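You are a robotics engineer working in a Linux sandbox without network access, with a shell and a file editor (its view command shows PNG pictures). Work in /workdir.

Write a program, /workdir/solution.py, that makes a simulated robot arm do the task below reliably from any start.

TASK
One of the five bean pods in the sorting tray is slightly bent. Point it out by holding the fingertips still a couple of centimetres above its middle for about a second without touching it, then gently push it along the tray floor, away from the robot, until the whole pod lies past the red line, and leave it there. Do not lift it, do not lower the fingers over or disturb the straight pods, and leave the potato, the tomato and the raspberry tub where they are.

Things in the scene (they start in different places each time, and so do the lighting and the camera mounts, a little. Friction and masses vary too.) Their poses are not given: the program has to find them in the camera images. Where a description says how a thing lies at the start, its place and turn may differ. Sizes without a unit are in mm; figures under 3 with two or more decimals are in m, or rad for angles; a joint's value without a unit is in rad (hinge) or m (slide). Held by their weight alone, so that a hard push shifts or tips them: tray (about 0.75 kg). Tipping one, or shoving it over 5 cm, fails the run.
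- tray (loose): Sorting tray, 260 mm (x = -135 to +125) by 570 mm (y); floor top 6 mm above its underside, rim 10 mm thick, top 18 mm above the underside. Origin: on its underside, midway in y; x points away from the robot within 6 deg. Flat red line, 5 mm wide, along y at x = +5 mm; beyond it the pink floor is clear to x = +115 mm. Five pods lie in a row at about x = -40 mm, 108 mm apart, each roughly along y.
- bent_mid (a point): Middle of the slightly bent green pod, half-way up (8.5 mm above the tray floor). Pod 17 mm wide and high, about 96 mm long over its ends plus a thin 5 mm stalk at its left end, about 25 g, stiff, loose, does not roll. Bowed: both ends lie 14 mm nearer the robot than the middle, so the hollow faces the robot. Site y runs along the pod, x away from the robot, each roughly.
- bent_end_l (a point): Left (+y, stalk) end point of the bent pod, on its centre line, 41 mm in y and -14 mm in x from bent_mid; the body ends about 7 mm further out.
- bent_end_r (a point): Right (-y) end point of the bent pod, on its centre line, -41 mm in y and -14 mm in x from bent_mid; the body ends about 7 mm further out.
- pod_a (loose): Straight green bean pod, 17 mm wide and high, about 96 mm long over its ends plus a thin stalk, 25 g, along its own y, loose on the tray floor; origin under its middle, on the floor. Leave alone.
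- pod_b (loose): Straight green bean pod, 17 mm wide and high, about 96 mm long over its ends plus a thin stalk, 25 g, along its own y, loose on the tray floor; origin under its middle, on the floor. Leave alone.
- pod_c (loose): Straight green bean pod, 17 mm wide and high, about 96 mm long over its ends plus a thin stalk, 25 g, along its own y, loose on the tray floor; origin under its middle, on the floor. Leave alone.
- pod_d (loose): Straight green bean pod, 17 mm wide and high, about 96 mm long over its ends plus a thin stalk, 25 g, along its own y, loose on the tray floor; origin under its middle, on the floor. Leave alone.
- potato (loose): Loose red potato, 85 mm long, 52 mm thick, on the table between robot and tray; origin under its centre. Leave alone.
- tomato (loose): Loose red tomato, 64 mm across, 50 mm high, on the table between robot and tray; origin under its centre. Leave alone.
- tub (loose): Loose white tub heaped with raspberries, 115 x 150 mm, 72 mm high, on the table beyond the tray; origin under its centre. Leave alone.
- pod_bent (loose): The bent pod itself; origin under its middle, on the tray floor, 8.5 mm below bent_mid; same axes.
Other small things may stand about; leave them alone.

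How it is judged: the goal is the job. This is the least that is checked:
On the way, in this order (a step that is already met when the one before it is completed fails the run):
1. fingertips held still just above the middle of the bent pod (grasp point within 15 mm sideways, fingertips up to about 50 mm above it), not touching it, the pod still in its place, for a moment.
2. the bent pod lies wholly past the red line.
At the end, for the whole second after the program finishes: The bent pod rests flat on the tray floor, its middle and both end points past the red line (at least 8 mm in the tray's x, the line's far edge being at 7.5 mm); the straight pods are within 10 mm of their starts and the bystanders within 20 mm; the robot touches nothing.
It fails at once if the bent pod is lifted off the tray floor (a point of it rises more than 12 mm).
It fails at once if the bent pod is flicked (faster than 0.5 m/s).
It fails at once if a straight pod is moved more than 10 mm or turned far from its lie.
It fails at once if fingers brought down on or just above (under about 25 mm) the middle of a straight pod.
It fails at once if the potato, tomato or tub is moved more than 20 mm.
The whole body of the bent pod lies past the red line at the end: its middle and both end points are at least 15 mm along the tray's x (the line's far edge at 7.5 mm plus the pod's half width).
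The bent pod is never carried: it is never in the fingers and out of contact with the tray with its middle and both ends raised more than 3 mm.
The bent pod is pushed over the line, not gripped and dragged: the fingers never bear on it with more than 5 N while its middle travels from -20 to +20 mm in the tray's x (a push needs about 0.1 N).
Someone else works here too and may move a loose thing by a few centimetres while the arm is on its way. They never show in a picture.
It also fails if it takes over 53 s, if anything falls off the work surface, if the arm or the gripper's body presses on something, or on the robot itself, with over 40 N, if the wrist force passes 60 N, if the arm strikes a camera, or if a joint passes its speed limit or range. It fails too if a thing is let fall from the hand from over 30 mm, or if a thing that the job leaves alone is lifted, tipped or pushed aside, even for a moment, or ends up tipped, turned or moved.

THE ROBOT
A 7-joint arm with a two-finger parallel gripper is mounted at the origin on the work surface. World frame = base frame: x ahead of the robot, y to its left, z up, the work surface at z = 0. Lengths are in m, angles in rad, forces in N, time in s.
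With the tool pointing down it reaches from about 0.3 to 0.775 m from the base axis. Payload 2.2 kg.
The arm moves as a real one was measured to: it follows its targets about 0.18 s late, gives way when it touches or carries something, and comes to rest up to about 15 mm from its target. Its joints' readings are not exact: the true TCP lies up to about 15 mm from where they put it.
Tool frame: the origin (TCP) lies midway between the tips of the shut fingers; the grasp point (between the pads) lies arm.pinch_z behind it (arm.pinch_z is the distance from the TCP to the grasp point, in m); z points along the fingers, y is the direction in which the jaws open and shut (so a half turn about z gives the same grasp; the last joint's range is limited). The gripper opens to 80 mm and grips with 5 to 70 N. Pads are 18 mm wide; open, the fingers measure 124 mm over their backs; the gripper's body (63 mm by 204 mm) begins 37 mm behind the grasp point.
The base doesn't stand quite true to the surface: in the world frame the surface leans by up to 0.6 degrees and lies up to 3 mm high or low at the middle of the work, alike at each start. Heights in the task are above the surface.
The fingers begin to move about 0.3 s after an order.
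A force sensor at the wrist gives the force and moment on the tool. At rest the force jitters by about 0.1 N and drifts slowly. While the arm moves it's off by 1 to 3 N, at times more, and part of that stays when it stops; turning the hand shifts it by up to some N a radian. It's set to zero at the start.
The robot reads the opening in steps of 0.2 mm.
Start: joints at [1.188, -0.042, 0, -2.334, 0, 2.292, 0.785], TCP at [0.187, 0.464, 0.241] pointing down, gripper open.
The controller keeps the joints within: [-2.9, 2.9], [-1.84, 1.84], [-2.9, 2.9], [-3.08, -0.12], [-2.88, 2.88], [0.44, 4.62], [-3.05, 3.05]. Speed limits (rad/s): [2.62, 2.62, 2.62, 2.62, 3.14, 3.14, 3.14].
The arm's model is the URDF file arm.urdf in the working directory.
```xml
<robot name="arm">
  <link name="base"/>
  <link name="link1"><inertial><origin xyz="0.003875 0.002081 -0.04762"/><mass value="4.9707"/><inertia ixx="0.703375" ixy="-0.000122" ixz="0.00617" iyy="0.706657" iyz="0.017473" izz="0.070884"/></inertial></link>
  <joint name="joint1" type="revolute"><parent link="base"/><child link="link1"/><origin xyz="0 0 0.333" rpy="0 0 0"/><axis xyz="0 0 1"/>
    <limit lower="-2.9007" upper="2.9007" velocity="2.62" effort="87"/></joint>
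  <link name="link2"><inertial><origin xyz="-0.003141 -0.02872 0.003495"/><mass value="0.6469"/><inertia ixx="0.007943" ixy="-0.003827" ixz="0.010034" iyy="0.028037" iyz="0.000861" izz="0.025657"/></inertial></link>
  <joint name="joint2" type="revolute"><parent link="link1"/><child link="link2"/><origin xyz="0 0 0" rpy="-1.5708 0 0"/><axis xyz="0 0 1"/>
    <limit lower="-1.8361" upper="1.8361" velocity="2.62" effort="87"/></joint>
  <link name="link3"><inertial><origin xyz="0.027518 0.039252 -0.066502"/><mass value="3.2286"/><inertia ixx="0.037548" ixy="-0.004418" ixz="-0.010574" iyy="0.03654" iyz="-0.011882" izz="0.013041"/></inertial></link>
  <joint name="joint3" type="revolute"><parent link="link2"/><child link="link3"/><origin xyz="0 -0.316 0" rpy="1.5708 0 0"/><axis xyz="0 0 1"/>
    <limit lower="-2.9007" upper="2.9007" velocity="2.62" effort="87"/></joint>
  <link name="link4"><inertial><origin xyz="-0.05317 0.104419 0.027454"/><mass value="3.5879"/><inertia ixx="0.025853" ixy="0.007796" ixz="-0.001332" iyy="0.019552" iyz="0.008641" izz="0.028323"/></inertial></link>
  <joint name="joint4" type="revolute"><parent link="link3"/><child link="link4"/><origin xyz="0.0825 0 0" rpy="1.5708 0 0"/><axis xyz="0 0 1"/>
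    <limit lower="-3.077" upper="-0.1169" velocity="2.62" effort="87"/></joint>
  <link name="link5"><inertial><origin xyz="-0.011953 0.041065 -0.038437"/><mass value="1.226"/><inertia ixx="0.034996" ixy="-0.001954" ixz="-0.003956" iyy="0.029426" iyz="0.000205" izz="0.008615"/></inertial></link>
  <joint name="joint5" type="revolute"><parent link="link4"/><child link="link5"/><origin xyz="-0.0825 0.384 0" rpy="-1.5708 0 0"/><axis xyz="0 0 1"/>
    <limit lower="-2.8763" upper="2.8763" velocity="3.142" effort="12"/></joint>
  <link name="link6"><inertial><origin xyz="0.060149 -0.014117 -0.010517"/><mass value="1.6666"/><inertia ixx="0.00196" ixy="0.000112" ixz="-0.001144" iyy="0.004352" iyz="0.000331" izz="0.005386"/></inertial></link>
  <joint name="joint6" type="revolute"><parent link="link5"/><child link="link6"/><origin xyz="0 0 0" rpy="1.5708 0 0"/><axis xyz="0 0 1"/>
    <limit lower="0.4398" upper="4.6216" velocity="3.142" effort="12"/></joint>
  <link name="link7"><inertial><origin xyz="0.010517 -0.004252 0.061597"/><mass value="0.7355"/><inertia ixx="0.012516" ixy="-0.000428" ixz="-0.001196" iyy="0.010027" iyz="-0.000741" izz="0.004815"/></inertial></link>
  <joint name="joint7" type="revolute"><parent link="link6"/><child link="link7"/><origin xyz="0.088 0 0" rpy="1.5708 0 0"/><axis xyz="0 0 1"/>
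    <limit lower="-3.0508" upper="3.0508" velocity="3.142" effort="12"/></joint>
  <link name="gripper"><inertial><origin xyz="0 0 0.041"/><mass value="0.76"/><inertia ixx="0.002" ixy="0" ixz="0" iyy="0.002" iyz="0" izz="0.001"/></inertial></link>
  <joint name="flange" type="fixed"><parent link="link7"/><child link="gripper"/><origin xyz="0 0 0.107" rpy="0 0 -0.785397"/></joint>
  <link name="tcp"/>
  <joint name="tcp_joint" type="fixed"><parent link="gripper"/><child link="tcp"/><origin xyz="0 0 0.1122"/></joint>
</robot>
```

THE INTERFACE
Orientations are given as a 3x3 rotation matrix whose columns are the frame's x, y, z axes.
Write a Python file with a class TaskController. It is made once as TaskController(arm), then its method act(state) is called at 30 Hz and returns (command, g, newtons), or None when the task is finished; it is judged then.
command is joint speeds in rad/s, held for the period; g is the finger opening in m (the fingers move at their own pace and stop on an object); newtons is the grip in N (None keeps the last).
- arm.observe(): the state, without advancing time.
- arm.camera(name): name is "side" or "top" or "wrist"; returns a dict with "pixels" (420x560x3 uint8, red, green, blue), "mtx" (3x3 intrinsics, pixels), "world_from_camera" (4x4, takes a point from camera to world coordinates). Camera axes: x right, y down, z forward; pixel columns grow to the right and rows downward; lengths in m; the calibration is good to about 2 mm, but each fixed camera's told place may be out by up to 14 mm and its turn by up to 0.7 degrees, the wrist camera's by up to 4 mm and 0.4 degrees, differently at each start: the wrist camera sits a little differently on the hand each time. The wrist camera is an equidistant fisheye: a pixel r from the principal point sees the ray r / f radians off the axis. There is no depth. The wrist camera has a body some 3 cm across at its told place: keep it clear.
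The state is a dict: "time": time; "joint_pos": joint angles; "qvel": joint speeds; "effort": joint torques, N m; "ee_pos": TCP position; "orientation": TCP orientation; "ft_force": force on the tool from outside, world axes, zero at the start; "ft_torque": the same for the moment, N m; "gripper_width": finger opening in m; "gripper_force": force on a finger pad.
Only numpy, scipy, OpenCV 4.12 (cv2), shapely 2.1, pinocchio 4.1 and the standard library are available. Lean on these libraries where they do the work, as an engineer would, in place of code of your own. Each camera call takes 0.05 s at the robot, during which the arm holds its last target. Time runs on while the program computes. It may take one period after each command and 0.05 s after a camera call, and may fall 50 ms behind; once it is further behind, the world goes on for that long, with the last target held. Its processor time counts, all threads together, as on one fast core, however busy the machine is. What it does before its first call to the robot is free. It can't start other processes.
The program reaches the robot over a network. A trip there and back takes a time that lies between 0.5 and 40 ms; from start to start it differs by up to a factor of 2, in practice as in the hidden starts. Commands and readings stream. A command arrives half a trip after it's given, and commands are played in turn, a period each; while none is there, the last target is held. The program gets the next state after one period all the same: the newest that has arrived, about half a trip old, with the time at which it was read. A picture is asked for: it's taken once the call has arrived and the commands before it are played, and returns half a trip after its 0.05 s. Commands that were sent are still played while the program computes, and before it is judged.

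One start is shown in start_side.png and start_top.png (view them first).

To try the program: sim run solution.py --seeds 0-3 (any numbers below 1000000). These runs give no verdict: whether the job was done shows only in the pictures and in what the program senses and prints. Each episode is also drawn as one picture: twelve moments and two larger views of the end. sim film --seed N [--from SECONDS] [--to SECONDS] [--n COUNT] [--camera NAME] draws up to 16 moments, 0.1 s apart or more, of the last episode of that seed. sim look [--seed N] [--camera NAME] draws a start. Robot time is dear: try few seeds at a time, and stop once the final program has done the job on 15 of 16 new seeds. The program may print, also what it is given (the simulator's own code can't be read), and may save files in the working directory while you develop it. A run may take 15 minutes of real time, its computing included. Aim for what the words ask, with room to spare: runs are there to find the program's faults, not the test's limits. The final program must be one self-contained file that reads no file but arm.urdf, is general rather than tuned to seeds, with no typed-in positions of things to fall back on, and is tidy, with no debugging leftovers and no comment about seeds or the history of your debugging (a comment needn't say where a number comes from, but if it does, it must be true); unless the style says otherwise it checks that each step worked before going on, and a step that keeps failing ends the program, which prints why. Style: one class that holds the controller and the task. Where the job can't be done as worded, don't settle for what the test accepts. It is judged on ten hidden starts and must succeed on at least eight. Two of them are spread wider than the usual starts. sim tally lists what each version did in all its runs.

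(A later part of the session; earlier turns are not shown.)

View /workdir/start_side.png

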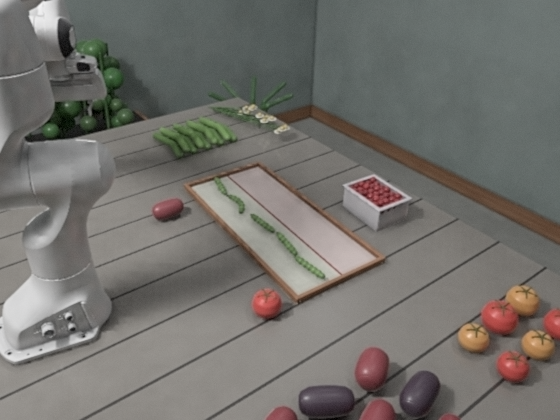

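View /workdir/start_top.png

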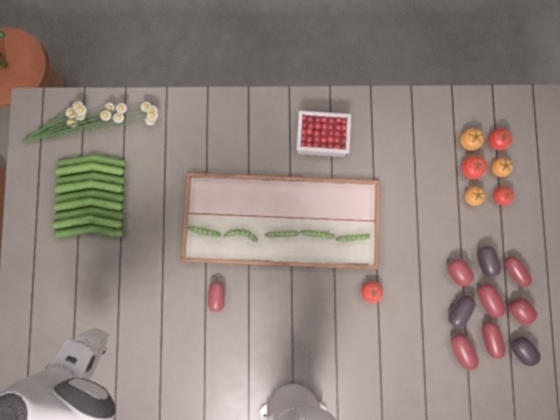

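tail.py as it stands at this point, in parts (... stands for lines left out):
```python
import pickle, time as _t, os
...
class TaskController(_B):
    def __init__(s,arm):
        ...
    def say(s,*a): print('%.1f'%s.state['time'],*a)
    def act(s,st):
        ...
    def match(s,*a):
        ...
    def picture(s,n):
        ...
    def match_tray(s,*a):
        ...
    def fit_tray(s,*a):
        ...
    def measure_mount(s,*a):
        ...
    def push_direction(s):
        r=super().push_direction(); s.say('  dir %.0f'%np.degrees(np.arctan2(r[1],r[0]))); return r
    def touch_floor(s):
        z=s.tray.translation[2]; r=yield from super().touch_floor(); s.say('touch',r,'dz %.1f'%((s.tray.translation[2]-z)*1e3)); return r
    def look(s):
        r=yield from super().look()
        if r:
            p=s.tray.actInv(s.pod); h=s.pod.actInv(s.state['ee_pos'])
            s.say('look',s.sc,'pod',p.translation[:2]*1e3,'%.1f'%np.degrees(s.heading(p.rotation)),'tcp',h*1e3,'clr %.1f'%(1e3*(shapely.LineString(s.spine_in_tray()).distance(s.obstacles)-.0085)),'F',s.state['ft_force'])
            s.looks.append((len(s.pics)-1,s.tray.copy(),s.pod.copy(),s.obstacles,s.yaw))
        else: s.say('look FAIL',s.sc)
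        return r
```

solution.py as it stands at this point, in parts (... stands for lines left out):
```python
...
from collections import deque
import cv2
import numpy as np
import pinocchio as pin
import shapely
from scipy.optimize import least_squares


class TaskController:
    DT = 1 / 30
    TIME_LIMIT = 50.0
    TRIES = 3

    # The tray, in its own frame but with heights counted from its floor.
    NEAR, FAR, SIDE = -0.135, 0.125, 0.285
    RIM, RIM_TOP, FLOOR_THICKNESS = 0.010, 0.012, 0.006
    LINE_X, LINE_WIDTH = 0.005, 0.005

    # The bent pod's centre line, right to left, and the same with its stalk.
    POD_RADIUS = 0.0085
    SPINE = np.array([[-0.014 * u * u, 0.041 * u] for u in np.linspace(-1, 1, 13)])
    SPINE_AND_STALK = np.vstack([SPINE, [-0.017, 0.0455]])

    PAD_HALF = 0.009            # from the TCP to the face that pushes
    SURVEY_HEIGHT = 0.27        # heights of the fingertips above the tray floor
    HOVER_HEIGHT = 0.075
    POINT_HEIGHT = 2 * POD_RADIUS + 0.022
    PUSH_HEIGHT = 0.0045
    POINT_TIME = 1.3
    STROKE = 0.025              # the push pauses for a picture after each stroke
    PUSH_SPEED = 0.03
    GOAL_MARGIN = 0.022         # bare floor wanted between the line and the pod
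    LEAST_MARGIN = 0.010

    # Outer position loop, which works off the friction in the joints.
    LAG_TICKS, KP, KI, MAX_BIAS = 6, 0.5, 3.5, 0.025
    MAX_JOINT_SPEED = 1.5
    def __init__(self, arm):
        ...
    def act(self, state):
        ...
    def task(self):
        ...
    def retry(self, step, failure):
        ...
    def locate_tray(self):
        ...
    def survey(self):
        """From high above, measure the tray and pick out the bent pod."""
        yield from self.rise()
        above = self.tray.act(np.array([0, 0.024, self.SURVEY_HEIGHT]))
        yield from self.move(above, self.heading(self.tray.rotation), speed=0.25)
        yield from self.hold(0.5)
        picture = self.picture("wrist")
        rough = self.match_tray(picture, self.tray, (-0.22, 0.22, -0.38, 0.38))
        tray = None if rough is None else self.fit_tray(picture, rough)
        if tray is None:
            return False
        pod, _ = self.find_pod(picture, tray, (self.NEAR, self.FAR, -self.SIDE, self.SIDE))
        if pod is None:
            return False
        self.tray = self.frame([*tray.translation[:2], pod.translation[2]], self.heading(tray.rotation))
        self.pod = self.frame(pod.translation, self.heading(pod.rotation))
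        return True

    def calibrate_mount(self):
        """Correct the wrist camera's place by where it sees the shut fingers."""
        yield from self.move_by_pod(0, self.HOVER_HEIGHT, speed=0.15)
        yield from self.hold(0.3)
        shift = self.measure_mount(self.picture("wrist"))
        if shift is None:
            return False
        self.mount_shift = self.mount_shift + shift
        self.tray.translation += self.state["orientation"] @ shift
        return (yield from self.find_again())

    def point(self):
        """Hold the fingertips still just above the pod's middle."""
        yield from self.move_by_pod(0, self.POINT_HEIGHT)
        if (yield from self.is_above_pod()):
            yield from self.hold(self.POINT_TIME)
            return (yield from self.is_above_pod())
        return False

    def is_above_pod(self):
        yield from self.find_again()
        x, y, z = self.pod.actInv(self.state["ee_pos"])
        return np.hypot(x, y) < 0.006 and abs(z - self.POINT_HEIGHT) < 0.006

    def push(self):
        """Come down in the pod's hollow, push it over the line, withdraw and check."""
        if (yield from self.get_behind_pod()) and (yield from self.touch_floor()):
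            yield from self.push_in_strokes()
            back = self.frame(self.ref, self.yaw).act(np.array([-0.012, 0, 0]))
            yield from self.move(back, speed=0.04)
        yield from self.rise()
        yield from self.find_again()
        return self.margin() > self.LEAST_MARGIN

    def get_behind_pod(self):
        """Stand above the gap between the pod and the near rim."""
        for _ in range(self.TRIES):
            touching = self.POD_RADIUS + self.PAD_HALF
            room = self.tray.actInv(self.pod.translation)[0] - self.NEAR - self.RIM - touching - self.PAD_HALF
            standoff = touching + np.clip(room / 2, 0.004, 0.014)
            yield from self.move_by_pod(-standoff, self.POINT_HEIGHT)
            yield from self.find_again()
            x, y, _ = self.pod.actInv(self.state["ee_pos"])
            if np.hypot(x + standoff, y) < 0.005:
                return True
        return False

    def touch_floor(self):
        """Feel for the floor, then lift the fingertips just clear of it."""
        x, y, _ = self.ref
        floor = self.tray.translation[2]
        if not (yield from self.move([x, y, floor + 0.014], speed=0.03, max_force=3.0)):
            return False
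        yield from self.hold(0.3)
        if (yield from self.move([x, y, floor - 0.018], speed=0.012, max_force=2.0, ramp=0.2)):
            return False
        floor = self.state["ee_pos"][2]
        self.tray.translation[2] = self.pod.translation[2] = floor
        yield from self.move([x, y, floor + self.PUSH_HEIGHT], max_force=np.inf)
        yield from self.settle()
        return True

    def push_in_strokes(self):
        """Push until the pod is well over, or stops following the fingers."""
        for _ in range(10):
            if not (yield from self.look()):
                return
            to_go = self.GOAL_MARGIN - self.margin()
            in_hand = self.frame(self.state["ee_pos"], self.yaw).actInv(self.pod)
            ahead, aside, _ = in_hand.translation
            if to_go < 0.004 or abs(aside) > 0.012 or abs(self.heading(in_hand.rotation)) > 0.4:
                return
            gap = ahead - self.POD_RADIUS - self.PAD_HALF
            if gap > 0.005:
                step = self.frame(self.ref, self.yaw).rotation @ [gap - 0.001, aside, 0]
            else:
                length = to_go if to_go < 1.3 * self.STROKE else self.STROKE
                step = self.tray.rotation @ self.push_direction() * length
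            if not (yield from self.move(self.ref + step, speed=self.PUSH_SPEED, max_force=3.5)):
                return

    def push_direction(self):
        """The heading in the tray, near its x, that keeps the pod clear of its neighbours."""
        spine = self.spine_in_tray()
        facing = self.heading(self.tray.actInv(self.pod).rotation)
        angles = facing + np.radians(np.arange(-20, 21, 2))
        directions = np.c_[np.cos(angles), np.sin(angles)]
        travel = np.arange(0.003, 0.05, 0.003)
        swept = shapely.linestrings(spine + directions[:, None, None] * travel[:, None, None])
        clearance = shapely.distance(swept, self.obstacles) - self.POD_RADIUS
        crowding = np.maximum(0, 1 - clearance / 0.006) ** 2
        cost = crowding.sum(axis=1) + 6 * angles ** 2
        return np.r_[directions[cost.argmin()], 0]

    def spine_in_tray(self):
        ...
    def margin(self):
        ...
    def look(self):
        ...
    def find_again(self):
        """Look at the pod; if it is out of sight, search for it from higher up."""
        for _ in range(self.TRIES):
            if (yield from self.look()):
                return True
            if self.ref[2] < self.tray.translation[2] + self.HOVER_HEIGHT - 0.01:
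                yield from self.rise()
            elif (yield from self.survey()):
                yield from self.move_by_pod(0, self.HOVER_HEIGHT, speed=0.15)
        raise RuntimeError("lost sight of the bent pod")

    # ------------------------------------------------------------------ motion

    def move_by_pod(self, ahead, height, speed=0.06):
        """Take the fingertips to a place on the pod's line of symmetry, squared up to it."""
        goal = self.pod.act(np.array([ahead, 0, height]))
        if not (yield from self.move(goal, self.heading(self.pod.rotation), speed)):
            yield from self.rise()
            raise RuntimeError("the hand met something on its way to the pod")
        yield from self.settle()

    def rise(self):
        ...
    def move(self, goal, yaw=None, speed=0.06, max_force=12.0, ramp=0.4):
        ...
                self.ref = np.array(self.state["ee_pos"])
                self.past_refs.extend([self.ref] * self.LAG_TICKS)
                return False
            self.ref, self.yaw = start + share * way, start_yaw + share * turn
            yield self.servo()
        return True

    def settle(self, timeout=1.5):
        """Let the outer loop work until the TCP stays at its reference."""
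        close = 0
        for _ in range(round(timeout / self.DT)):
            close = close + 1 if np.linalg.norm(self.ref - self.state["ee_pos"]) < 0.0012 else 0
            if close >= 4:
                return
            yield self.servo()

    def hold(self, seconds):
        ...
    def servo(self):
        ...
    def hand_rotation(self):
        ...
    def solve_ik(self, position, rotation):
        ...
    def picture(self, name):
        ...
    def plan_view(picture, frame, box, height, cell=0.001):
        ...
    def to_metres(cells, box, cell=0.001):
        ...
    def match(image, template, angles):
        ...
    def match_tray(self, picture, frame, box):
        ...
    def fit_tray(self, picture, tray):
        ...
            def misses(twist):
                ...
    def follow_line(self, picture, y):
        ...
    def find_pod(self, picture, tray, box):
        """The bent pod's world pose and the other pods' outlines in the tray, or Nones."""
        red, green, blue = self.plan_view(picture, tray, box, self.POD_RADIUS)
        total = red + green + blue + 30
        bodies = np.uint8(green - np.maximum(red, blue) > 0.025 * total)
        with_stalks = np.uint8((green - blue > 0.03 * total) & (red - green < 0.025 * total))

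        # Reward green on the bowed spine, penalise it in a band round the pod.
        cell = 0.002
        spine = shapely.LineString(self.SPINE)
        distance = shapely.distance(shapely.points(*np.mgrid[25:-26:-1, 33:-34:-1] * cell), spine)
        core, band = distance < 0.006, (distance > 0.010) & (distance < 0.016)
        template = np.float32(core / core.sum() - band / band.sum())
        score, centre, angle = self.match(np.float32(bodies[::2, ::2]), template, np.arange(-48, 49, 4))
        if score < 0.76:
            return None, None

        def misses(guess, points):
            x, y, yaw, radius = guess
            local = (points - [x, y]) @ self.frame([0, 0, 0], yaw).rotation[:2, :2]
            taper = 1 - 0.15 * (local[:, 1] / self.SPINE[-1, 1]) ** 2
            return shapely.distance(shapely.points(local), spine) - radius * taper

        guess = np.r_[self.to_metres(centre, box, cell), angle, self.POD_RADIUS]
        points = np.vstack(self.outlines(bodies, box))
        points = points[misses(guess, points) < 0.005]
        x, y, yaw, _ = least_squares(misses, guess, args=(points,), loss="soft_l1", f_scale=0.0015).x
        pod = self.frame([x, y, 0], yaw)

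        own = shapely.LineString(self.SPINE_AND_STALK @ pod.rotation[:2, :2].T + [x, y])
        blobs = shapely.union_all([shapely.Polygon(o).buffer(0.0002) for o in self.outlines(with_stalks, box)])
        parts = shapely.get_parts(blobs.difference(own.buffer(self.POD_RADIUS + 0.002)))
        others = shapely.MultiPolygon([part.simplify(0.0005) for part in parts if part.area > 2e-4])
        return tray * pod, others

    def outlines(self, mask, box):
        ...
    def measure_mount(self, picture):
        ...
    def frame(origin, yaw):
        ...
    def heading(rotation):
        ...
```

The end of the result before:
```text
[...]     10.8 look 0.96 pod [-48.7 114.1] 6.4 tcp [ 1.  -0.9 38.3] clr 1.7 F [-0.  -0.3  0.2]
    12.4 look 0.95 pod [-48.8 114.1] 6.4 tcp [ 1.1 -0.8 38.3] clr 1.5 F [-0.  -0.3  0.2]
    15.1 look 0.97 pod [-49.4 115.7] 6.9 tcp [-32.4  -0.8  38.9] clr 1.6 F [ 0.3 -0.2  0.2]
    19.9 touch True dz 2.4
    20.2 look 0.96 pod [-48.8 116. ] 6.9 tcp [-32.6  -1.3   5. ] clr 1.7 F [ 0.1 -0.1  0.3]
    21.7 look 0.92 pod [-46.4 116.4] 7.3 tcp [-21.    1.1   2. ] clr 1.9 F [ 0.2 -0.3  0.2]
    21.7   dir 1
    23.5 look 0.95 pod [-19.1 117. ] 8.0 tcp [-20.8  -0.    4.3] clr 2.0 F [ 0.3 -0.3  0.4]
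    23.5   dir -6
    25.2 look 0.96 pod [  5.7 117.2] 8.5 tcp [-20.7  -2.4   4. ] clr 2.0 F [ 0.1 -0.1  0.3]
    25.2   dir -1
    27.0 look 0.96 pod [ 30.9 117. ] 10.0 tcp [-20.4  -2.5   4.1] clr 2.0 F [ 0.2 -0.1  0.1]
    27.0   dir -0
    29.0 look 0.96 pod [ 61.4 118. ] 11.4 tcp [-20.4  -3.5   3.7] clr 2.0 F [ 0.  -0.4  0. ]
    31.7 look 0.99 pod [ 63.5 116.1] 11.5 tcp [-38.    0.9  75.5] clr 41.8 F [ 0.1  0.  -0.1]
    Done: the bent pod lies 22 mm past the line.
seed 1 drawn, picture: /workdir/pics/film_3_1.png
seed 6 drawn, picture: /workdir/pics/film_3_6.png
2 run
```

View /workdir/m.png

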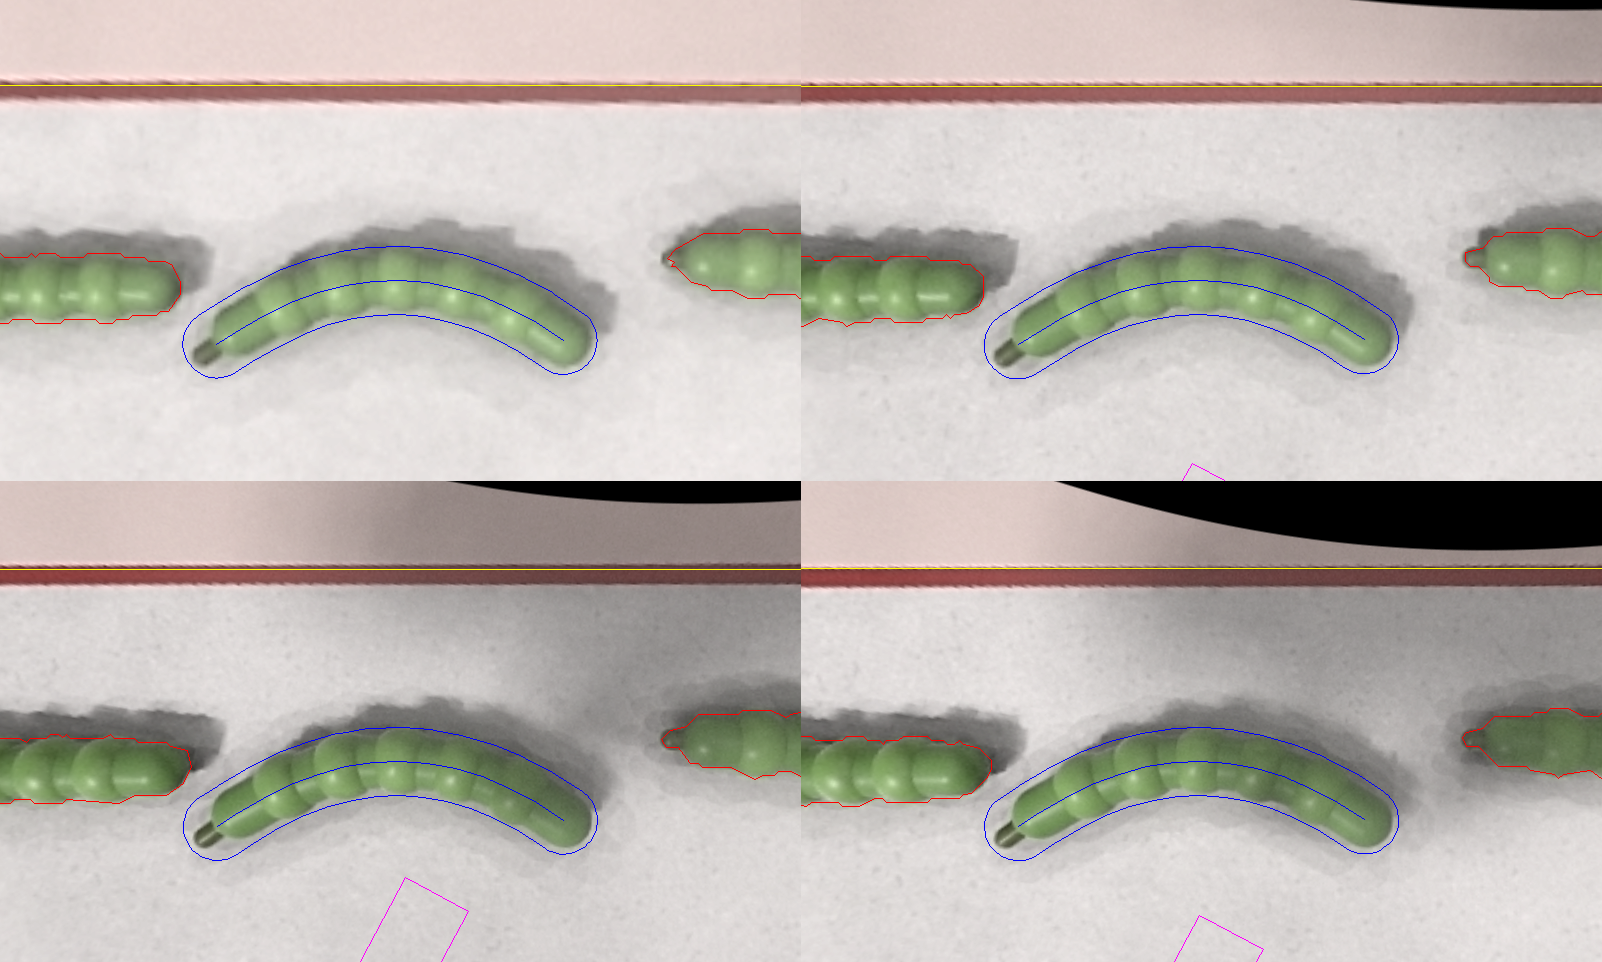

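```bash
cd /workdir; cat > show.py <<'E'
import sys,glob,pickle,numpy as np,cv2,viz,solution
class A:
    def observe(s): return log[0][0]
f=sorted(glob.glob('data/run_*.pkl'))[int(sys.argv[1])]
log,pics,looks=pickle.load(open(f,'rb')); c=solution.TaskController(A())
ims=[]
for i,c.tray,c.pod,c.obstacles,c.yaw in looks:
    c.state=pics[i][1]; ims.append(viz.overlay(c,pics[i][0],2.5))
for i in (1,looks[1][0],looks[5][0]): ims.append(cv2.resize(pics[i][0]['pixels'][...,::-1],ims[0].shape[1::-1]))
while len(ims)%4: ims.append(ims[0]*0)
cv2.imwrite('m.png',np.vstack([np.hstack(ims[i:i+4]) for i in range(0,len(ims),4)]))
if len(sys.argv)>2:
    np.set_printoptions(precision=1,suppress=True,linewidth=200)
    for st,r,b in log[::3]:
        if float(sys.argv[2])<st['time']<float(sys.argv[3]): print('%.2f'%st['time'],st['ee_pos']*1e3,r*1e3,b*1e3,st['ft_force'])
E
python3 show.py -1 17 24
```

View /workdir/m.png

View /workdir/pics/film_3_6.png

```text
17.06 [528.3   4.5  22. ] [528.    4.5  22.8] [ 7.9 -4.  -2.3] [-0.6 -0.2  0.1]
17.16 [528.4   4.5  22.1] [528.    4.5  22.8] [ 7.9 -4.  -2.3] [-0.4  0.1  0.2]
17.26 [528.6   4.5  22.2] [528.    4.5  22.8] [ 7.9 -4.  -2.3] [-0.6 -0.2  0. ]
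17.36 [528.6   4.5  22.2] [528.    4.5  22.8] [ 7.8 -4.  -2.2] [-0.4 -0.1  0.2]
17.46 [528.6   4.5  22.2] [528.    4.5  22.2] [ 7.6 -4.  -2. ] [-0.5 -0.1  0.2]
17.56 [528.6   4.5  22.2] [528.    4.5  21. ] [ 7.4 -4.  -1.8] [-0.6 -0.1  0. ]
17.66 [528.6   4.5  22.2] [528.    4.5  19.8] [ 7.2 -4.  -1.7] [-0.6 -0.  -0. ]
17.76 [528.6   4.5  21.9] [528.    4.5  18.6] [ 7.  -4.  -1.9] [-0.5  0.1  0.2]
17.86 [528.4   4.5  21. ] [528.    4.5  17.4] [ 6.8 -4.  -2.3] [0.  0.1 0.4]
17.96 [528.1   4.5  19.4] [528.    4.5  16.2] [ 6.8 -4.  -2.7] [-0.4  0.2 -0.2]
18.06 [527.6   4.5  17.5] [528.    4.5  15. ] [ 6.8 -4.  -2.8] [-0.2  0.3  0.1]
18.16 [527.2   4.5  15.7] [528.    4.5  13.8] [ 7.1 -4.  -2.7] [-0.5 -0.1  0. ]
18.26 [527.2   4.5  14.5] [528.    4.5  12.6] [ 7.4 -4.  -2.5] [-0.2 -0.   0.2]
18.36 [527.5   4.5  13.6] [528.    4.5  11.4] [ 7.6 -4.  -2.4] [-0.4 -0.1  0.1]
18.46 [527.9   4.5  12.9] [528.    4.5  10.2] [ 7.6 -4.  -2.5] [-0.5 -0.2  0.3]
18.56 [528.1   4.5  12. ] [528.    4.5   9. ] [ 7.6 -4.  -2.7] [-0.6 -0.3  0.1]
18.66 [528.2   4.5  11.3] [528.2   4.5  11.3] [ 7.6 -4.  -2.7] [-2.3 -0.   5. ]
18.76 [528.3   4.5  11.3] [528.2   4.5  12.1] [ 7.6 -4.  -2.7] [-2.9 -0.2  4.7]
18.86 [528.3   4.5  11.3] [528.1   4.5  14.2] [ 7.5 -4.  -2.8] [-2.9 -0.1  4.7]
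18.96 [528.3   4.5  11.3] [528.    4.5  15.6] [ 7.5 -4.  -2.6] [-3.  -0.1  4.5]
19.06 [528.4   4.5  11.3] [528.    4.5  15.7] [ 7.4 -4.  -1.9] [-2.6 -0.   2.9]
19.16 [528.4   4.5  11.4] [528.    4.5  15.7] [ 7.3 -4.  -0.5] [-2.6 -0.1  2.5]
19.26 [528.7   4.5  11.5] [528.    4.5  15.7] [ 7.1 -4.   1. ] [-0.5 -0.4 -0.2]
19.36 [529.8   4.5  12.2] [528.    4.5  15.7] [ 6.6 -4.   2.3] [-0.4 -0.1 -0.1]
19.46 [530.6   4.5  12.7] [528.    4.5  15.7] [ 5.7 -4.   3.5] [-0.2 -0.2  0. ]
19.56 [531.    4.5  13.3] [528.    4.5  15.7] [ 4.8 -4.   4.4] [-0.4 -0.2 -0.1]
19.66 [531.3   4.5  13.9] [528.    4.5  15.7] [ 3.6 -4.   5.1] [-0.9 -0.2  0.2]
19.76 [531.7   4.5  14.5] [528.    4.5  15.7] [ 2.4 -4.   5.6] [-0.4 -0.2  0. ]
19.86 [531.9   4.5  14.8] [528.    4.5  15.7] [ 1.1 -4.   5.9] [-0.5 -0.1 -0. ]
19.96 [532.    4.5  15. ] [528.    4.5  15.7] [-0.3 -4.   6.2] [-0.6 -0.   0.1]
20.06 [531.6   4.5  14.9] [528.    4.5  15.7] [-1.6 -4.   6.5] [-0.9  0.1  0.1]
20.16 [530.5   4.5  14.9] [528.    4.5  15.7] [-2.6 -4.   6.8] [-0.7  0.2  0.2]
20.26 [529.4   4.4  15.1] [528.    4.5  15.7] [-3.2 -4.   7. ] [-0.4  0.2  0. ]
20.36 [528.6   4.4  15.5] [528.    4.5  15.7] [-3.5 -4.   7.2] [-0.7  0.1 -0. ]
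20.46 [528.4   4.4  15.9] [528.    4.5  15.7] [-3.5 -4.   7.2] [-0.3  0.  -0.2]
20.56 [528.3   4.4  16.1] [528.    4.5  15.7] [-3.5 -4.   7.2] [-0.5 -0.2 -0.1]
20.66 [528.3   4.4  16.2] [528.    4.5  15.7] [-3.5 -4.   7.2] [-0.5 -0.2  0. ]
20.81 [528.2   4.4  16.1] [528.1   4.5  15.7] [-3.6 -4.   7. ] [-0.4 -0.1  0.1]
20.91 [528.2   4.4  16.1] [529.    4.6  15.7] [-3.7 -4.   6.9] [-0.4 -0.2 -0.1]
21.01 [528.2   4.4  16.1] [531.3   5.   15.7] [-3.7 -4.   6.8] [-0.5 -0.1 -0. ]
21.11 [528.2   4.4  16.1] [534.2   5.5  15.7] [-3.6 -3.9  6.6] [-0.5 -0.2 -0. ]
21.21 [528.2   4.4  16.1] [537.    5.9  15.7] [-2.8 -3.7  6.5] [-0.4 -0.1  0.2]
21.31 [528.5   4.4  16.3] [539.7   6.3  15.7] [-1.1 -3.4  6.3] [-0.8 -0.1 -0.2]
21.41 [531.1   4.5  17.7] [541.1   6.6  15.7] [ 1.  -3.   5.9] [-0.8 -0.4 -0. ]
21.51 [535.3   4.5  20. ] [541.3   6.6  15.7] [ 2.8 -2.4  4.6] [-0.8  0.  -0.6]
21.61 [538.7   4.5  21.8] [541.3   6.6  15.7] [ 3.8 -1.7  2.7] [-0.7 -0.3  0.6]
21.71 [540.4   4.5  21.4] [541.3   6.6  15.7] [ 4.3 -1.   0.6] [-0.5 -0.   0.9]
21.81 [540.4   4.7  19. ] [541.3   6.6  15.7] [ 4.4 -0.7 -0. ] [-0.4  0.   0.7]
21.91 [539.8   5.   16.2] [541.3   6.6  15.7] [ 4.4 -0.7 -0. ] [-1.  -0.4  0. ]
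22.01 [539.6   5.4  14.5] [541.3   6.6  15.7] [ 4.4 -0.7 -0. ] [-0.5  0.1 -0.4]
22.16 [539.8   5.6  14. ] [541.3   6.6  15.7] [ 4.7 -0.5  0.4] [-0.4  0.1  0.1]
22.26 [540.4   5.6  14.3] [541.9   6.5  15.7] [ 5.2 -0.2  0.9] [-0.3  0.2  0.2]
22.36 [541.6   5.6  15. ] [543.7   6.   15.7] [5.2 0.2 1.3] [-0.6 -0.2  0.1]
22.46 [542.8   5.6  15.7] [546.4   5.3  15.7] [4.9 0.5 1.4] [-0.3 -0.2  0.1]
22.56 [544.    5.7  16.4] [549.2   4.6  15.7] [4.7 0.7 1.3] [-0.2 -0.   0.1]
22.66 [545.5   5.7  17.3] [552.    3.9  15.7] [4.9 0.6 0.8] [-0.6 -0.3  0.3]
22.76 [547.6   5.7  18.1] [554.8   3.1  15.7] [5.4 0.3 0.1] [-0.7 -0.1  0.6]
22.86 [550.6   5.7  18.3] [557.6   2.4  15.7] [ 5.9 -0.3 -0.8] [-0.2  0.3  0.6]
22.96 [554.    5.8  17.6] [560.4   1.7  15.7] [ 6.3 -1.1 -1.6] [-0.4  0.3  0.7]
23.06 [557.3   5.4  16.5] [563.1   1.   15.7] [ 6.5 -2.1 -2. ] [-0.6  0.3 -0. ]
23.16 [560.3   4.1  15.4] [565.    0.5  15.7] [ 6.6 -3.1 -2. ] [-0.3 -0.2 -0.1]
23.26 [563.1   2.4  14.8] [565.5   0.4  15.7] [ 6.6 -3.7 -1.7] [-0.4  0.2 -0.1]
23.36 [565.3   0.8  14.8] [565.5   0.4  15.7] [ 6.5 -3.9 -1.4] [-0.8 -0.2  0.3]
23.46 [566.5   0.1  15.2] [565.5   0.4  15.7] [ 6.3 -3.8 -1.1] [-0.5 -0.   0.1]
23.56 [566.8   0.1  15.4] [565.5   0.4  15.7] [ 6.  -3.7 -1. ] [-0.5  0.   0.2]
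23.66 [566.8   0.1  15.4] [565.5   0.4  15.7] [ 6.  -3.7 -1. ] [-0.5 -0.2  0.1]
23.76 [566.8   0.1  15.4] [565.5   0.4  15.7] [ 6.  -3.7 -1. ] [-0.6  0.2  0.2]
23.86 [566.8   0.1  15.4] [565.5   0.4  15.7] [ 5.8 -3.7 -1. ] [-0.6  0.2  0.1]
```

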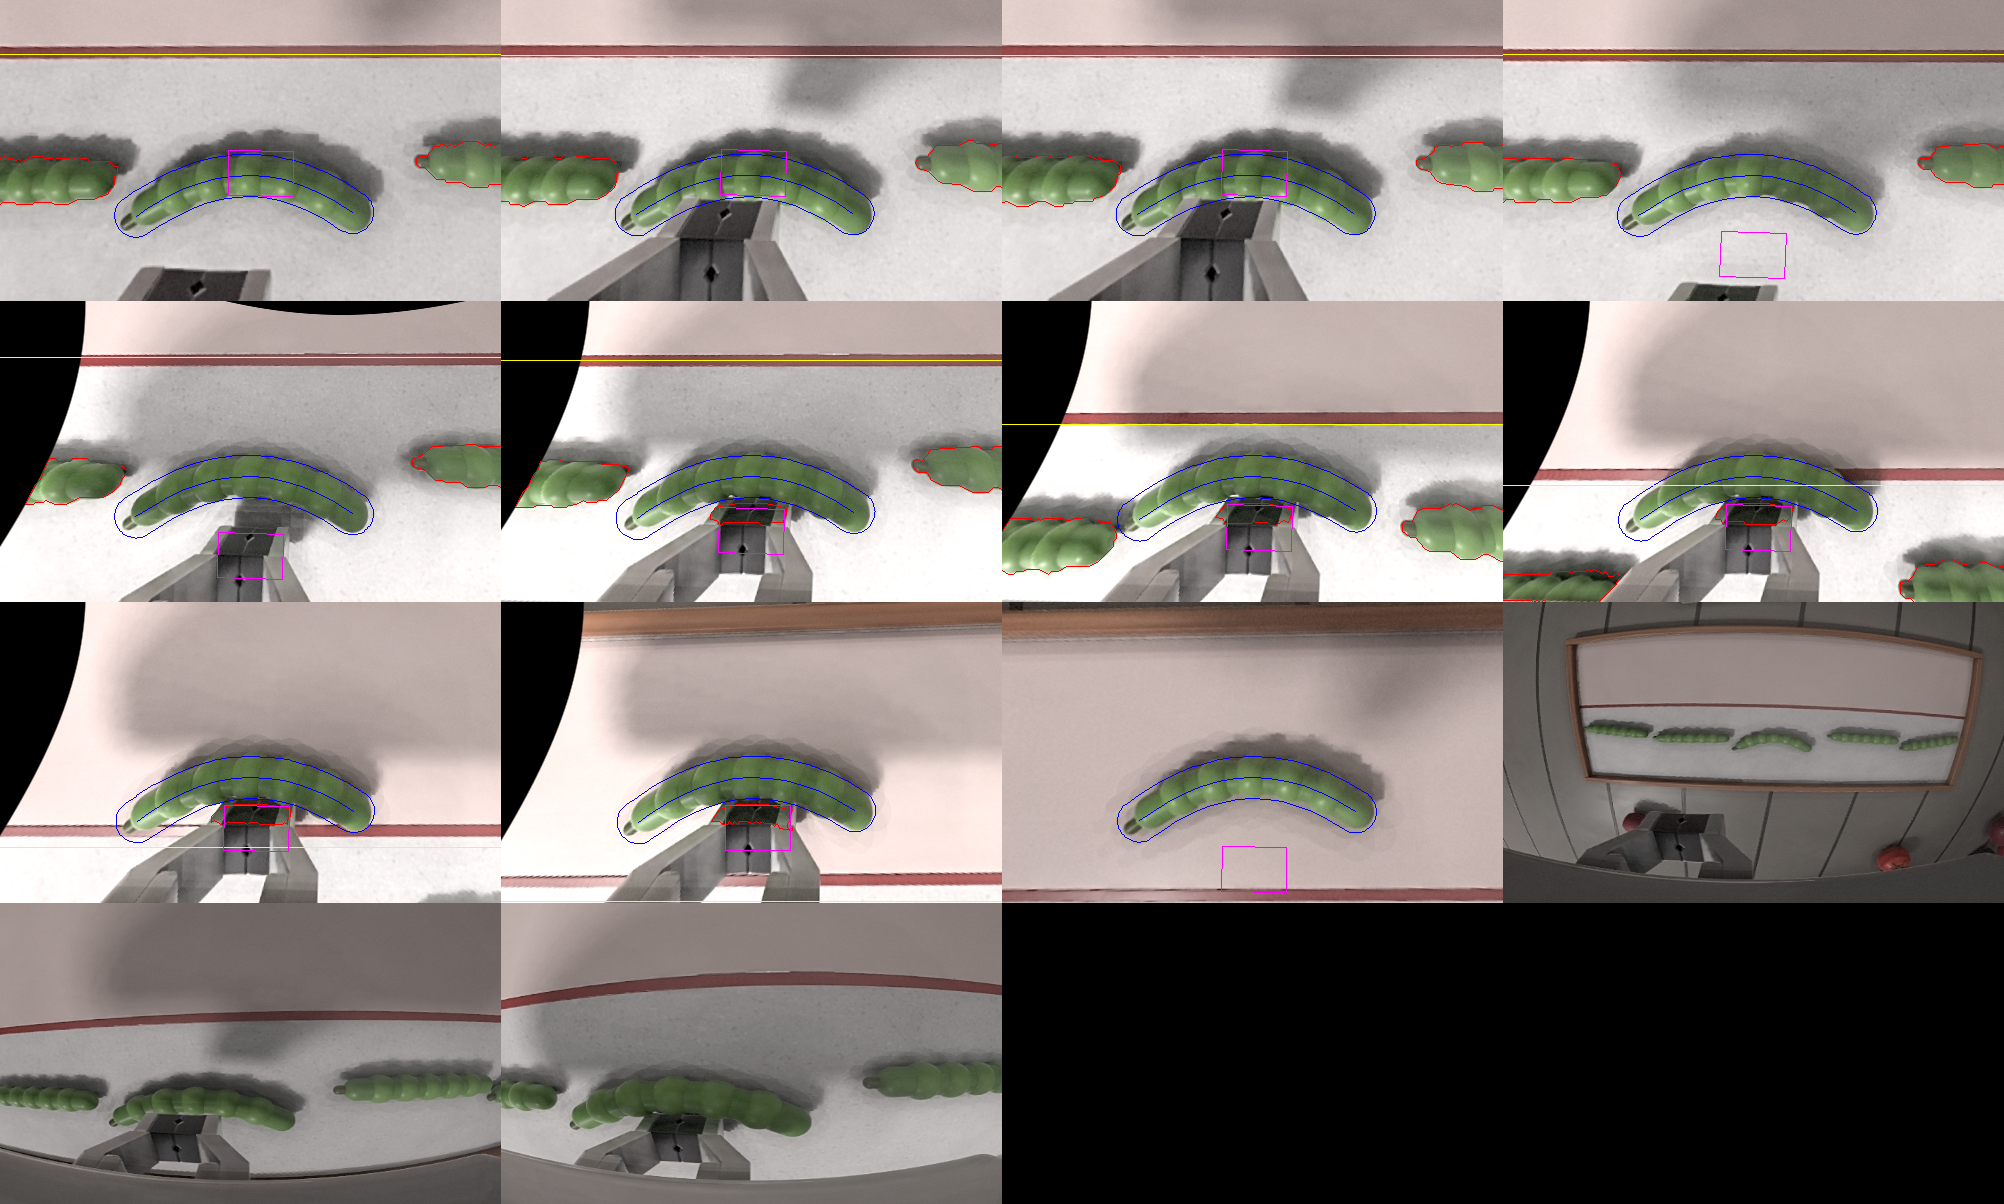

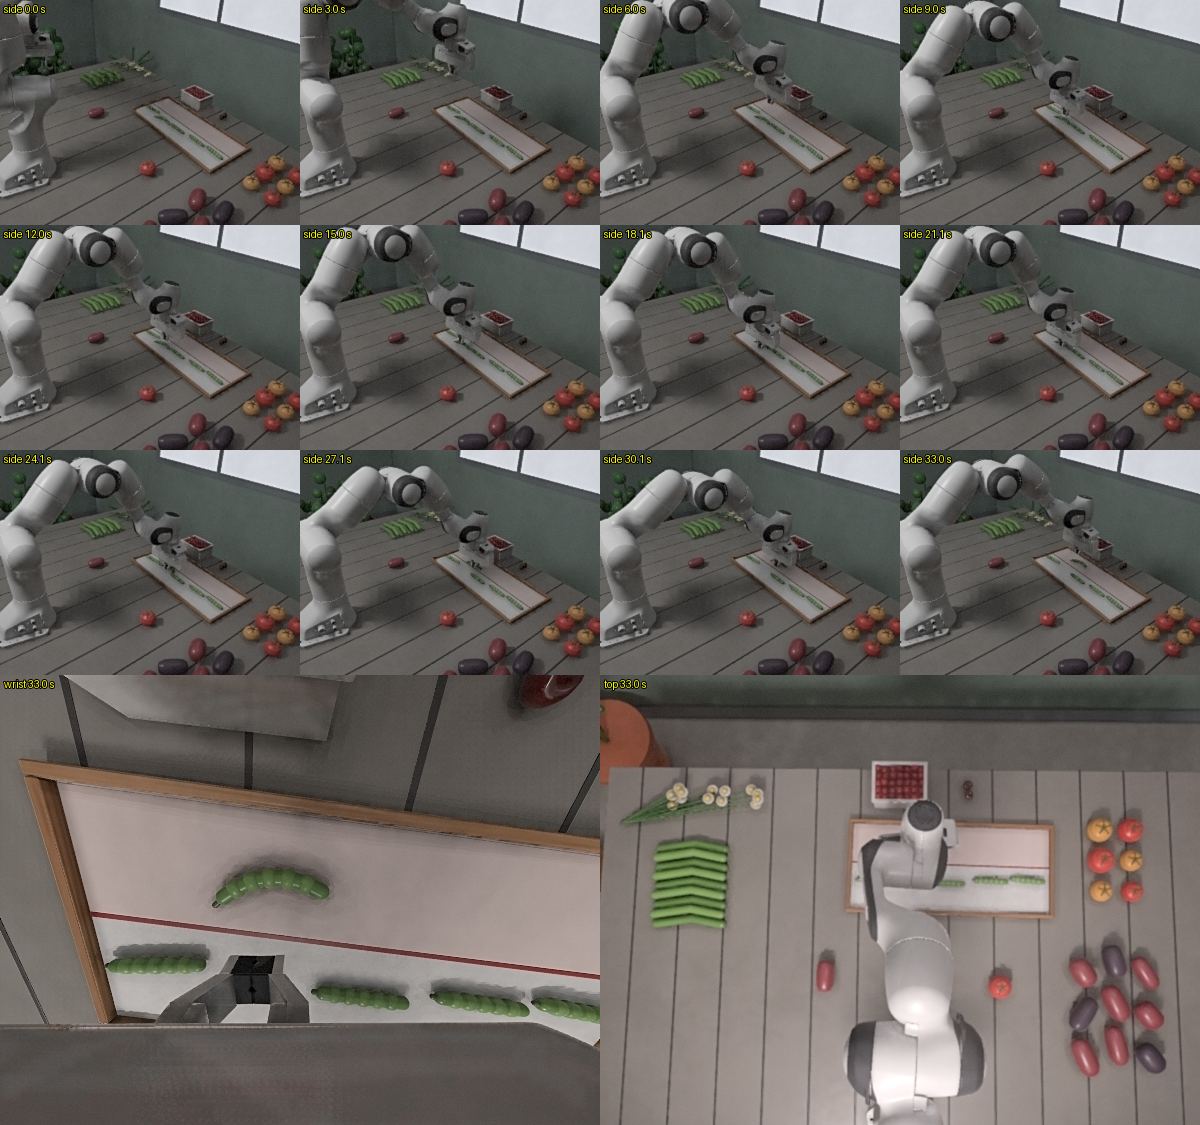

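```bash
cd /workdir; python3 - <<'E'
s=open('solution.py').read()
def rep(a,b):
    global s
    assert s.count(a)==1,a
    s=s.replace(a,b)
a=s.index('    def push(self):'); b=s.index('    def push_direction')
s=s[:a]+'''    def push(self):
        """Come down in the pod's hollow, push it over the line, withdraw and check."""
        if (yield from self.get_behind_pod()) and (yield from self.touch_floor()):
            yield from self.push_in_strokes()
            back = self.frame(self.ref, self.yaw).act(np.array([-0.010, 0, 0.004]))
            yield from self.move(back, speed=0.04)
        yield from self.rise()
        yield from self.find_again()
        return self.margin() > self.LEAST_MARGIN

    def get_behind_pod(self):
        """Stand above the gap between the pod and the near rim, on the line of the push."""
        for _ in range(self.TRIES):
            yield from self.move_to_pod(self.stance())
            yield from self.find_again()
            if np.linalg.norm(self.stance() - self.state["ee_pos"]) < 0.005:
                return True
        return False

    def stance(self):
        contact = self.pod.act(np.array([-self.CONTACT, 0, self.POINT_HEIGHT]))
        room = self.tray.actInv(contact)[0] - self.PAD_HALF - self.NEAR - self.RIM
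        return contact - np.clip(room / 2, 0.003, 0.013) * self.push_direction()

    def touch_floor(self):
        """Feel for the floor, then lift the fingertips just clear of it."""
        x, y, _ = self.ref
        floor = self.tray.translation[2]
        if not (yield from self.move([x, y, floor + 0.012], speed=0.03, max_force=3.0)):
            return False
        if (yield from self.move([x, y, floor - 0.015], speed=0.01, max_force=2.0, ramp=0.2)):
            return False
        self.tray.translation[2] = self.pod.translation[2] = self.state["ee_pos"][2]

        # Rising on a slant toward the pod takes up the joints' friction before the push.
        contact = self.pod.act(np.array([-self.CONTACT, 0, self.PUSH_HEIGHT]))
        yield from self.move(contact - 0.003 * self.push_direction(), speed=0.015, max_force=np.inf)
        yield from self.settle(0.001)
        return True

    def push_in_strokes(self):
        """Push until the pod is well over, or stops following the fingers."""
        speed = self.PUSH_SPEED / 2     # slowest while the pod is between its neighbours
        for _ in range(self.MAX_STROKES):
            if not (yield from self.look()):
                return
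            to_go = self.GOAL_MARGIN - self.margin()
            in_hand = self.frame(self.state["ee_pos"], self.yaw).actInv(self.pod)
            ahead, aside, _ = in_hand.translation
            if to_go < 0.004 or abs(aside) > 0.012 or abs(self.heading(in_hand.rotation)) > 0.4:
                return
            length = (to_go if to_go < 1.3 * self.STROKE else self.STROKE) + max(0, ahead - self.CONTACT)
            if not (yield from self.move(self.ref + length * self.push_direction(), speed=speed, max_force=3.5)):
                return
            speed = self.PUSH_SPEED

'''+s[b:]
rep('"""The heading in the tray, near its x, that keeps the pod clear of its neighbours."""','"""The world direction, near the tray\'s x, that keeps the pod clear of its neighbours."""')
rep("return np.r_[directions[cost.argmin()], 0]","return self.tray.rotation @ np.r_[directions[cost.argmin()], 0]")
rep("    SURVEY_HEIGHT","    CONTACT = 0.0205            # from the TCP to the pod's middle when they touch\n    SURVEY_HEIGHT")
rep("    PUSH_SPEED = 0.03","    MAX_STROKES = 8\n    PUSH_SPEED = 0.03")
rep("TIME_LIMIT = 50.0","TIME_LIMIT = 52.0")
rep('''    def move_by_pod(self, ahead, height, speed=0.06):
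        """Take the fingertips to a place on the pod's line of symmetry, squared up to it."""
        goal = self.pod.act(np.array([ahead, 0, height]))
''','''    def above_pod(self, height):
        return self.pod.translation + [0, 0, height]

    def move_to_pod(self, goal, speed=0.06):
        """Take the fingertips to a place near the pod, squared up to it."""
''')
s=s.replace("move_by_pod(0, self.HOVER_HEIGHT,","move_to_pod(self.above_pod(self.HOVER_HEIGHT),")
rep("move_by_pod(0, self.POINT_HEIGHT)","move_to_pod(self.above_pod(self.POINT_HEIGHT))")
rep("        yield from self.settle()\n","        yield from self.settle(0.002)\n")
rep("def settle(self, timeout=1.5)","def settle(self, tolerance, timeout=1.2)")
rep("< 0.0012 else","< tolerance else")
rep('''        parts = shapely.get_parts(blobs.difference(own.buffer(self.POD_RADIUS + 0.002)))
''','''        hollow = shapely.Point(pod.act(np.array([-self.CONTACT, 0, 0]))[:2]).buffer(0.025)
        # Neither the pod nor the fingers in its hollow, which pick up its green, are obstacles.
        parts = shapely.get_parts(blobs - own.buffer(self.POD_RADIUS + 0.002) - hollow)
''')
open('solution.py','w').write(s)
s=open('tail.py').read()
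rep("r=super().push_direction(); s.say('  dir %.0f'%np.degrees(np.arctan2(r[1],r[0]))); return r","r=super().push_direction(); s.dir=np.degrees(np.arctan2(r[1],r[0])-s.heading(s.tray.rotation)); return r")
rep("s.sc=0","s.sc=0;s.dir=0")
rep("'F',s.state['ft_force'])","'dir %.0f'%s.dir)")
s+='''    def touch_floor(s):
        z=s.tray.translation[2]; r=yield from super().touch_floor(); s.say('touch',r,'dz %.1f'%((s.tray.translation[2]-z)*1e3)); s.n0=len(s.log); return r
    def push_in_strokes(s):
        yield from super().push_in_strokes()
        z=np.array([l[0]['ee_pos'][2] for l in s.log[s.n0:]])-s.tray.translation[2]; F=np.array([l[0]['ft_force'] for l in s.log[s.n0:]])
        s.say('push z %.1f..%.1f'%(z.min()*1e3,z.max()*1e3),'F',np.abs(F-F[0]).max(0))
    def task(s):
        yield from super().task()
        yield from s.move(s.tray.act(np.array([0,.024,.27])),s.heading(s.tray.rotation),speed=.25); yield from s.hold(.5)
        for p in (s.pics[1][0],s.picture('wrist')):
            t=_B.fit_tray(s,p,_B.match_tray(s,p,s.tray,(-.22,.22,-.38,.38)))
            pod,o=s.find_pod(p,t,(s.NEAR,s.FAR,-s.SIDE,s.SIDE))
            print('   ',t.translation*1e3,t.actInv(pod).translation[:2]*1e3,np.array(sorted([g.centroid.coords[0][::-1] for g in o.geoms])).ravel()*1e3)
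'''
open('tail.py','w').write(s)
E
cat solution.py tail.py > dev.py; sim run dev.py --seeds 2-5
```

```text
seed 2: ran (31.97 s, 0.1 s of it while the program computed)
  peaks (forces smoothed over 0.04 s; joint_speed as a share of its limit): {'wrist_N': 4.42, 'joint_speed': 0.26}
  printed:
    0.0 match_tray 0.76 [652. -30.   6.]
    4.2 match_tray 0.75 [646.6 -49.7   6. ]
    4.2 fit (array([647.8, -44.4,  12.6]), array([-1.6, -1.9, -4.5]))
    6.9 mount 1.56 [ 4.2 -0.8  2.8]
    7.3 look 0.98 pod [-33.4 119.4] 3.2 tcp [ 0.2 -8.1 77.5] clr 10.1 dir 0
    9.4 look 0.98 pod [-33.4 120.2] 2.8 tcp [ 2.2  0.5 39. ] clr 10.9 dir 0
    11.0 look 0.96 pod [-33.3 119.2] 1.8 tcp [ 2.2  1.5 39. ] clr 10.2 dir 0
    13.6 look 0.99 pod [-34. 122.] 2.9 tcp [-34.1  -0.6  38.9] clr 10.1 dir -2
    17.4 touch True dz 6.4
    17.7 look 0.97 pod [-32.  121.1] 2.9 tcp [-24.5   1.6   4.2] clr 8.0 dir -5
    20.6 look 0.98 pod [ -7.9 117.2] 2.2 tcp [-20.5  -0.1   4.1] clr 1.8 dir -9
    22.4 look 0.98 pod [ 17.1 115.2] 2.0 tcp [-20.5  -0.7   4. ] clr 15.7 dir -6
    24.1 look 0.98 pod [ 40.9 115.4] 2.0 tcp [-20.3  -0.7   4. ] clr 65.6 dir -0
    25.6 look 0.98 pod [ 56.  115.5] 2.4 tcp [-20.2  -0.9   2.9] clr 50.5 dir -0
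    25.6 push z 2.8..5.9 F [0.9 0.7 0.9]
    28.2 look 0.97 pod [ 57.7 113.9] 1.9 tcp [-34.8   0.2  75.8] clr 48.8 dir -0
    Done: the bent pod lies 23 mm past the line.
        [647.8 -44.5  12.6] [-33.  111.6] [-215.2  -39.  -106.8  -43.9    2.6  -41.3  219.4  -43.3]
        [652.  -44.1   9.6] [ 59.2 106.8] [-215.   -38.8 -106.7  -43.9    2.5  -41.3  219.5  -43.3]
seed 3: ran (33.48 s, 0.09 s of it while the program computed)
  peaks (forces smoothed over 0.04 s; joint_speed as a share of its limit): {'wrist_N': 5.97, 'joint_speed': 0.25}
  printed:
    0.0 match_tray 0.69 [628. -66.   6.]
    4.2 match_tray 0.74 [640. -74.   6.]
    4.2 fit (array([640.9, -68.5,  14.5]), array([-1.6, -1.6,  1.3]))
    6.9 mount 0.98 [2.5 0.6 1.9]
    7.2 look 0.99 pod [-41.6   7.1] 11.3 tcp [-0.7 -6.6 76.6] clr 14.5 dir 0
    8.9 look 0.98 pod [-41.8   7.9] 10.8 tcp [ 1.5 -1.4 40. ] clr 14.8 dir 0
    10.6 look 0.98 pod [-41.8   7.9] 10.9 tcp [ 1.5 -1.4 40. ] clr 14.7 dir 0
    13.2 look 0.98 pod [-42.2   9.6] 11.4 tcp [-34.    1.8  38.5] clr 15.4 dir -3
    17.6 touch True dz 1.0
    17.9 look 0.98 pod [-42.1   9.6] 11.3 tcp [-22.4   0.    4.1] clr 14.0 dir -1
    20.6 look 0.98 pod [-16.8   7.2] 12.2 tcp [-20.7  -1.5   4.1] clr 3.4 dir -9
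    22.4 look 0.98 pod [8.4 4.8] 13.5 tcp [-20.4  -2.4   4. ] clr 12.7 dir -8
    24.1 look 0.98 pod [33.   6.3] 15.8 tcp [-20.5  -3.4   4. ] clr 30.5 dir -1
    25.9 look 0.98 pod [57.5  6.9] 16.9 tcp [-20.4  -4.    4. ] clr 46.4 dir -0
    27.2 look 0.98 pod [65.4 11. ] 16.5 tcp [-20.5  -3.4   3.2] clr 38.6 dir 23
    27.2 push z 3.2..5.9 F [0.7 0.8 0.9]
    29.8 look 0.98 pod [67.3  9.7] 17.1 tcp [-34.4  -0.8  75.8] clr 36.5 dir 23
    Done: the bent pod lies 22 mm past the line.
        [640.9 -68.6  14.5] [-41.9   1.2] [-166.7  -42.1  110.7  -44.   224.2  -48.6]
        [643.7 -69.6  12.7] [67.7  4. ] [-166.8  -42.2  110.7  -44.   223.9  -48.6]
seed 4: ran (33.91 s, 0.1 s of it while the program computed)
  peaks (forces smoothed over 0.04 s; joint_speed as a share of its limit): {'wrist_N': 5.46, 'joint_speed': 0.24}
  printed:
    0.0 match_tray 0.73 [504.  -6.   6.]
    3.7 match_tray 0.75 [526.6 -20.4   6. ]
    3.7 fit (array([525.5, -17.3,   7.8]), array([-1.2, -1.8, -4.2]))
    7.4 mount 1.22 [ 0.4 -0.2  0.2]
    7.8 look 0.98 pod [ -34.4 -103.4] -3.2 tcp [ 6.5 -4.6 73.6] clr 8.6 dir 0
    10.5 look 0.95 pod [ -34.3 -102.5] -3.5 tcp [ 1.1 -1.  37.6] clr 8.0 dir 0
    12.2 look 0.95 pod [ -34.3 -102.4] -3.4 tcp [ 1.1 -1.2 37.6] clr 7.9 dir 0
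    14.9 look 0.97 pod [ -34.4 -101.2] -3.1 tcp [-34.7  -0.7  40.6] clr 8.1 dir -3
    19.4 touch True dz 1.9
    19.7 look 0.96 pod [ -33.7 -101.1] -3.0 tcp [-23.5  -0.3   4. ] clr 6.2 dir -3
    22.5 look 0.93 pod [ -10.3 -105. ] -2.4 tcp [-19.5  -0.8   4.2] clr 4.5 dir -11
    24.2 look 0.92 pod [  14.7 -105.6] -2.2 tcp [-19.5  -1.    4. ] clr 20.9 dir -0
    26.0 look 0.91 pod [  38.9 -105.5] -1.8 tcp [-19.4  -0.7   4.1] clr 67.6 dir -0
    27.4 look 0.94 pod [  52.9 -105.1] -1.2 tcp [-19.4  -0.6   3.1] clr 53.6 dir 0
    27.4 push z 3.1..6.2 F [0.7 0.8 0.6]
    30.0 look 0.99 pod [  54.6 -107.1] -1.8 tcp [-33.    1.4  76.3] clr 51.9 dir 0
    Done: the bent pod lies 23 mm past the line.
        [525.5 -17.4   7.9] [ -34.6 -108.1] [-219.3  -38.7    4.7  -41.5  114.9  -32.7  223.8  -36.7]
        [525.9 -18.1   7.4] [  56.2 -110.3] [-219.3  -38.8    4.8  -41.6  115.1  -32.9  223.5  -36.8]
seed 5: ran (32.89 s, 0.08 s of it while the program computed)
  peaks (forces smoothed over 0.04 s; joint_speed as a share of its limit): {'wrist_N': 6.53, 'joint_speed': 0.27}
  printed:
    0.0 match_tray 0.66 [516.   2.   6.]
    3.7 match_tray 0.74 [535.4 -14.7   6. ]
    3.7 fit (array([533.6,  -8.4,   9.2]), array([-1.2, -1.8, -2.2]))
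    6.5 mount 1.26 [-0.5 -0.2 -0.4]
    6.8 look 0.99 pod [-41.4  13. ] 8.4 tcp [ 4.8 -8.  74.2] clr 8.8 dir 0
    8.6 look 0.95 pod [-40.5  14.1] 8.1 tcp [ 1.6 -1.4 38. ] clr 9.1 dir 0
    10.2 look 0.96 pod [-40.5  14.2] 8.2 tcp [ 1.6 -1.5 38.1] clr 8.9 dir 0
    12.6 look 0.98 pod [-41.9  15.3] 8.8 tcp [-34.7   3.   38.9] clr 8.8 dir -8
    18.0 touch True dz 1.8
    18.3 look 0.97 pod [-41.3  15.3] 8.4 tcp [-23.    1.2   3.8] clr 8.1 dir -9
    21.1 look 0.97 pod [-16.8  12.2] 10.5 tcp [-21.   -1.7   4.2] clr 1.8 dir -12
    22.9 look 0.98 pod [8.2 9.2] 11.4 tcp [-20.7  -2.6   4. ] clr 9.9 dir -10
    24.6 look 0.98 pod [33.2  9.6] 12.1 tcp [-20.7  -2.9   4.1] clr 71.9 dir -1
    26.6 look 0.99 pod [63.9 10.3] 12.5 tcp [-20.7  -3.6   3.9] clr 41.1 dir 0
    26.6 push z 3.8..7.5 F [0.9 0.6 0.7]
    29.2 look 0.97 pod [64.5  9.4] 13.1 tcp [-34.6  -1.1  76.2] clr 40.4 dir 0
    Done: the bent pod lies 22 mm past the line.
        [533.5  -8.2   9.2] [-41.3   6.4] [-218.8  -47.1 -102.3  -47.1  109.6  -41.4  215.4  -38.6]
        [533.   -8.6   9.3] [65.6  3.7] [-218.7  -47.3 -101.8  -47.   109.3  -41.4  215.3  -38.6]
seed 2 drawn, picture: /workdir/pics/film_7_2.png
seed 3 drawn, picture: /workdir/pics/film_7_3.png
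seed 4 drawn, picture: /workdir/pics/film_7_4.png
seed 5 drawn, picture: /workdir/pics/film_7_5.png
4 run
```

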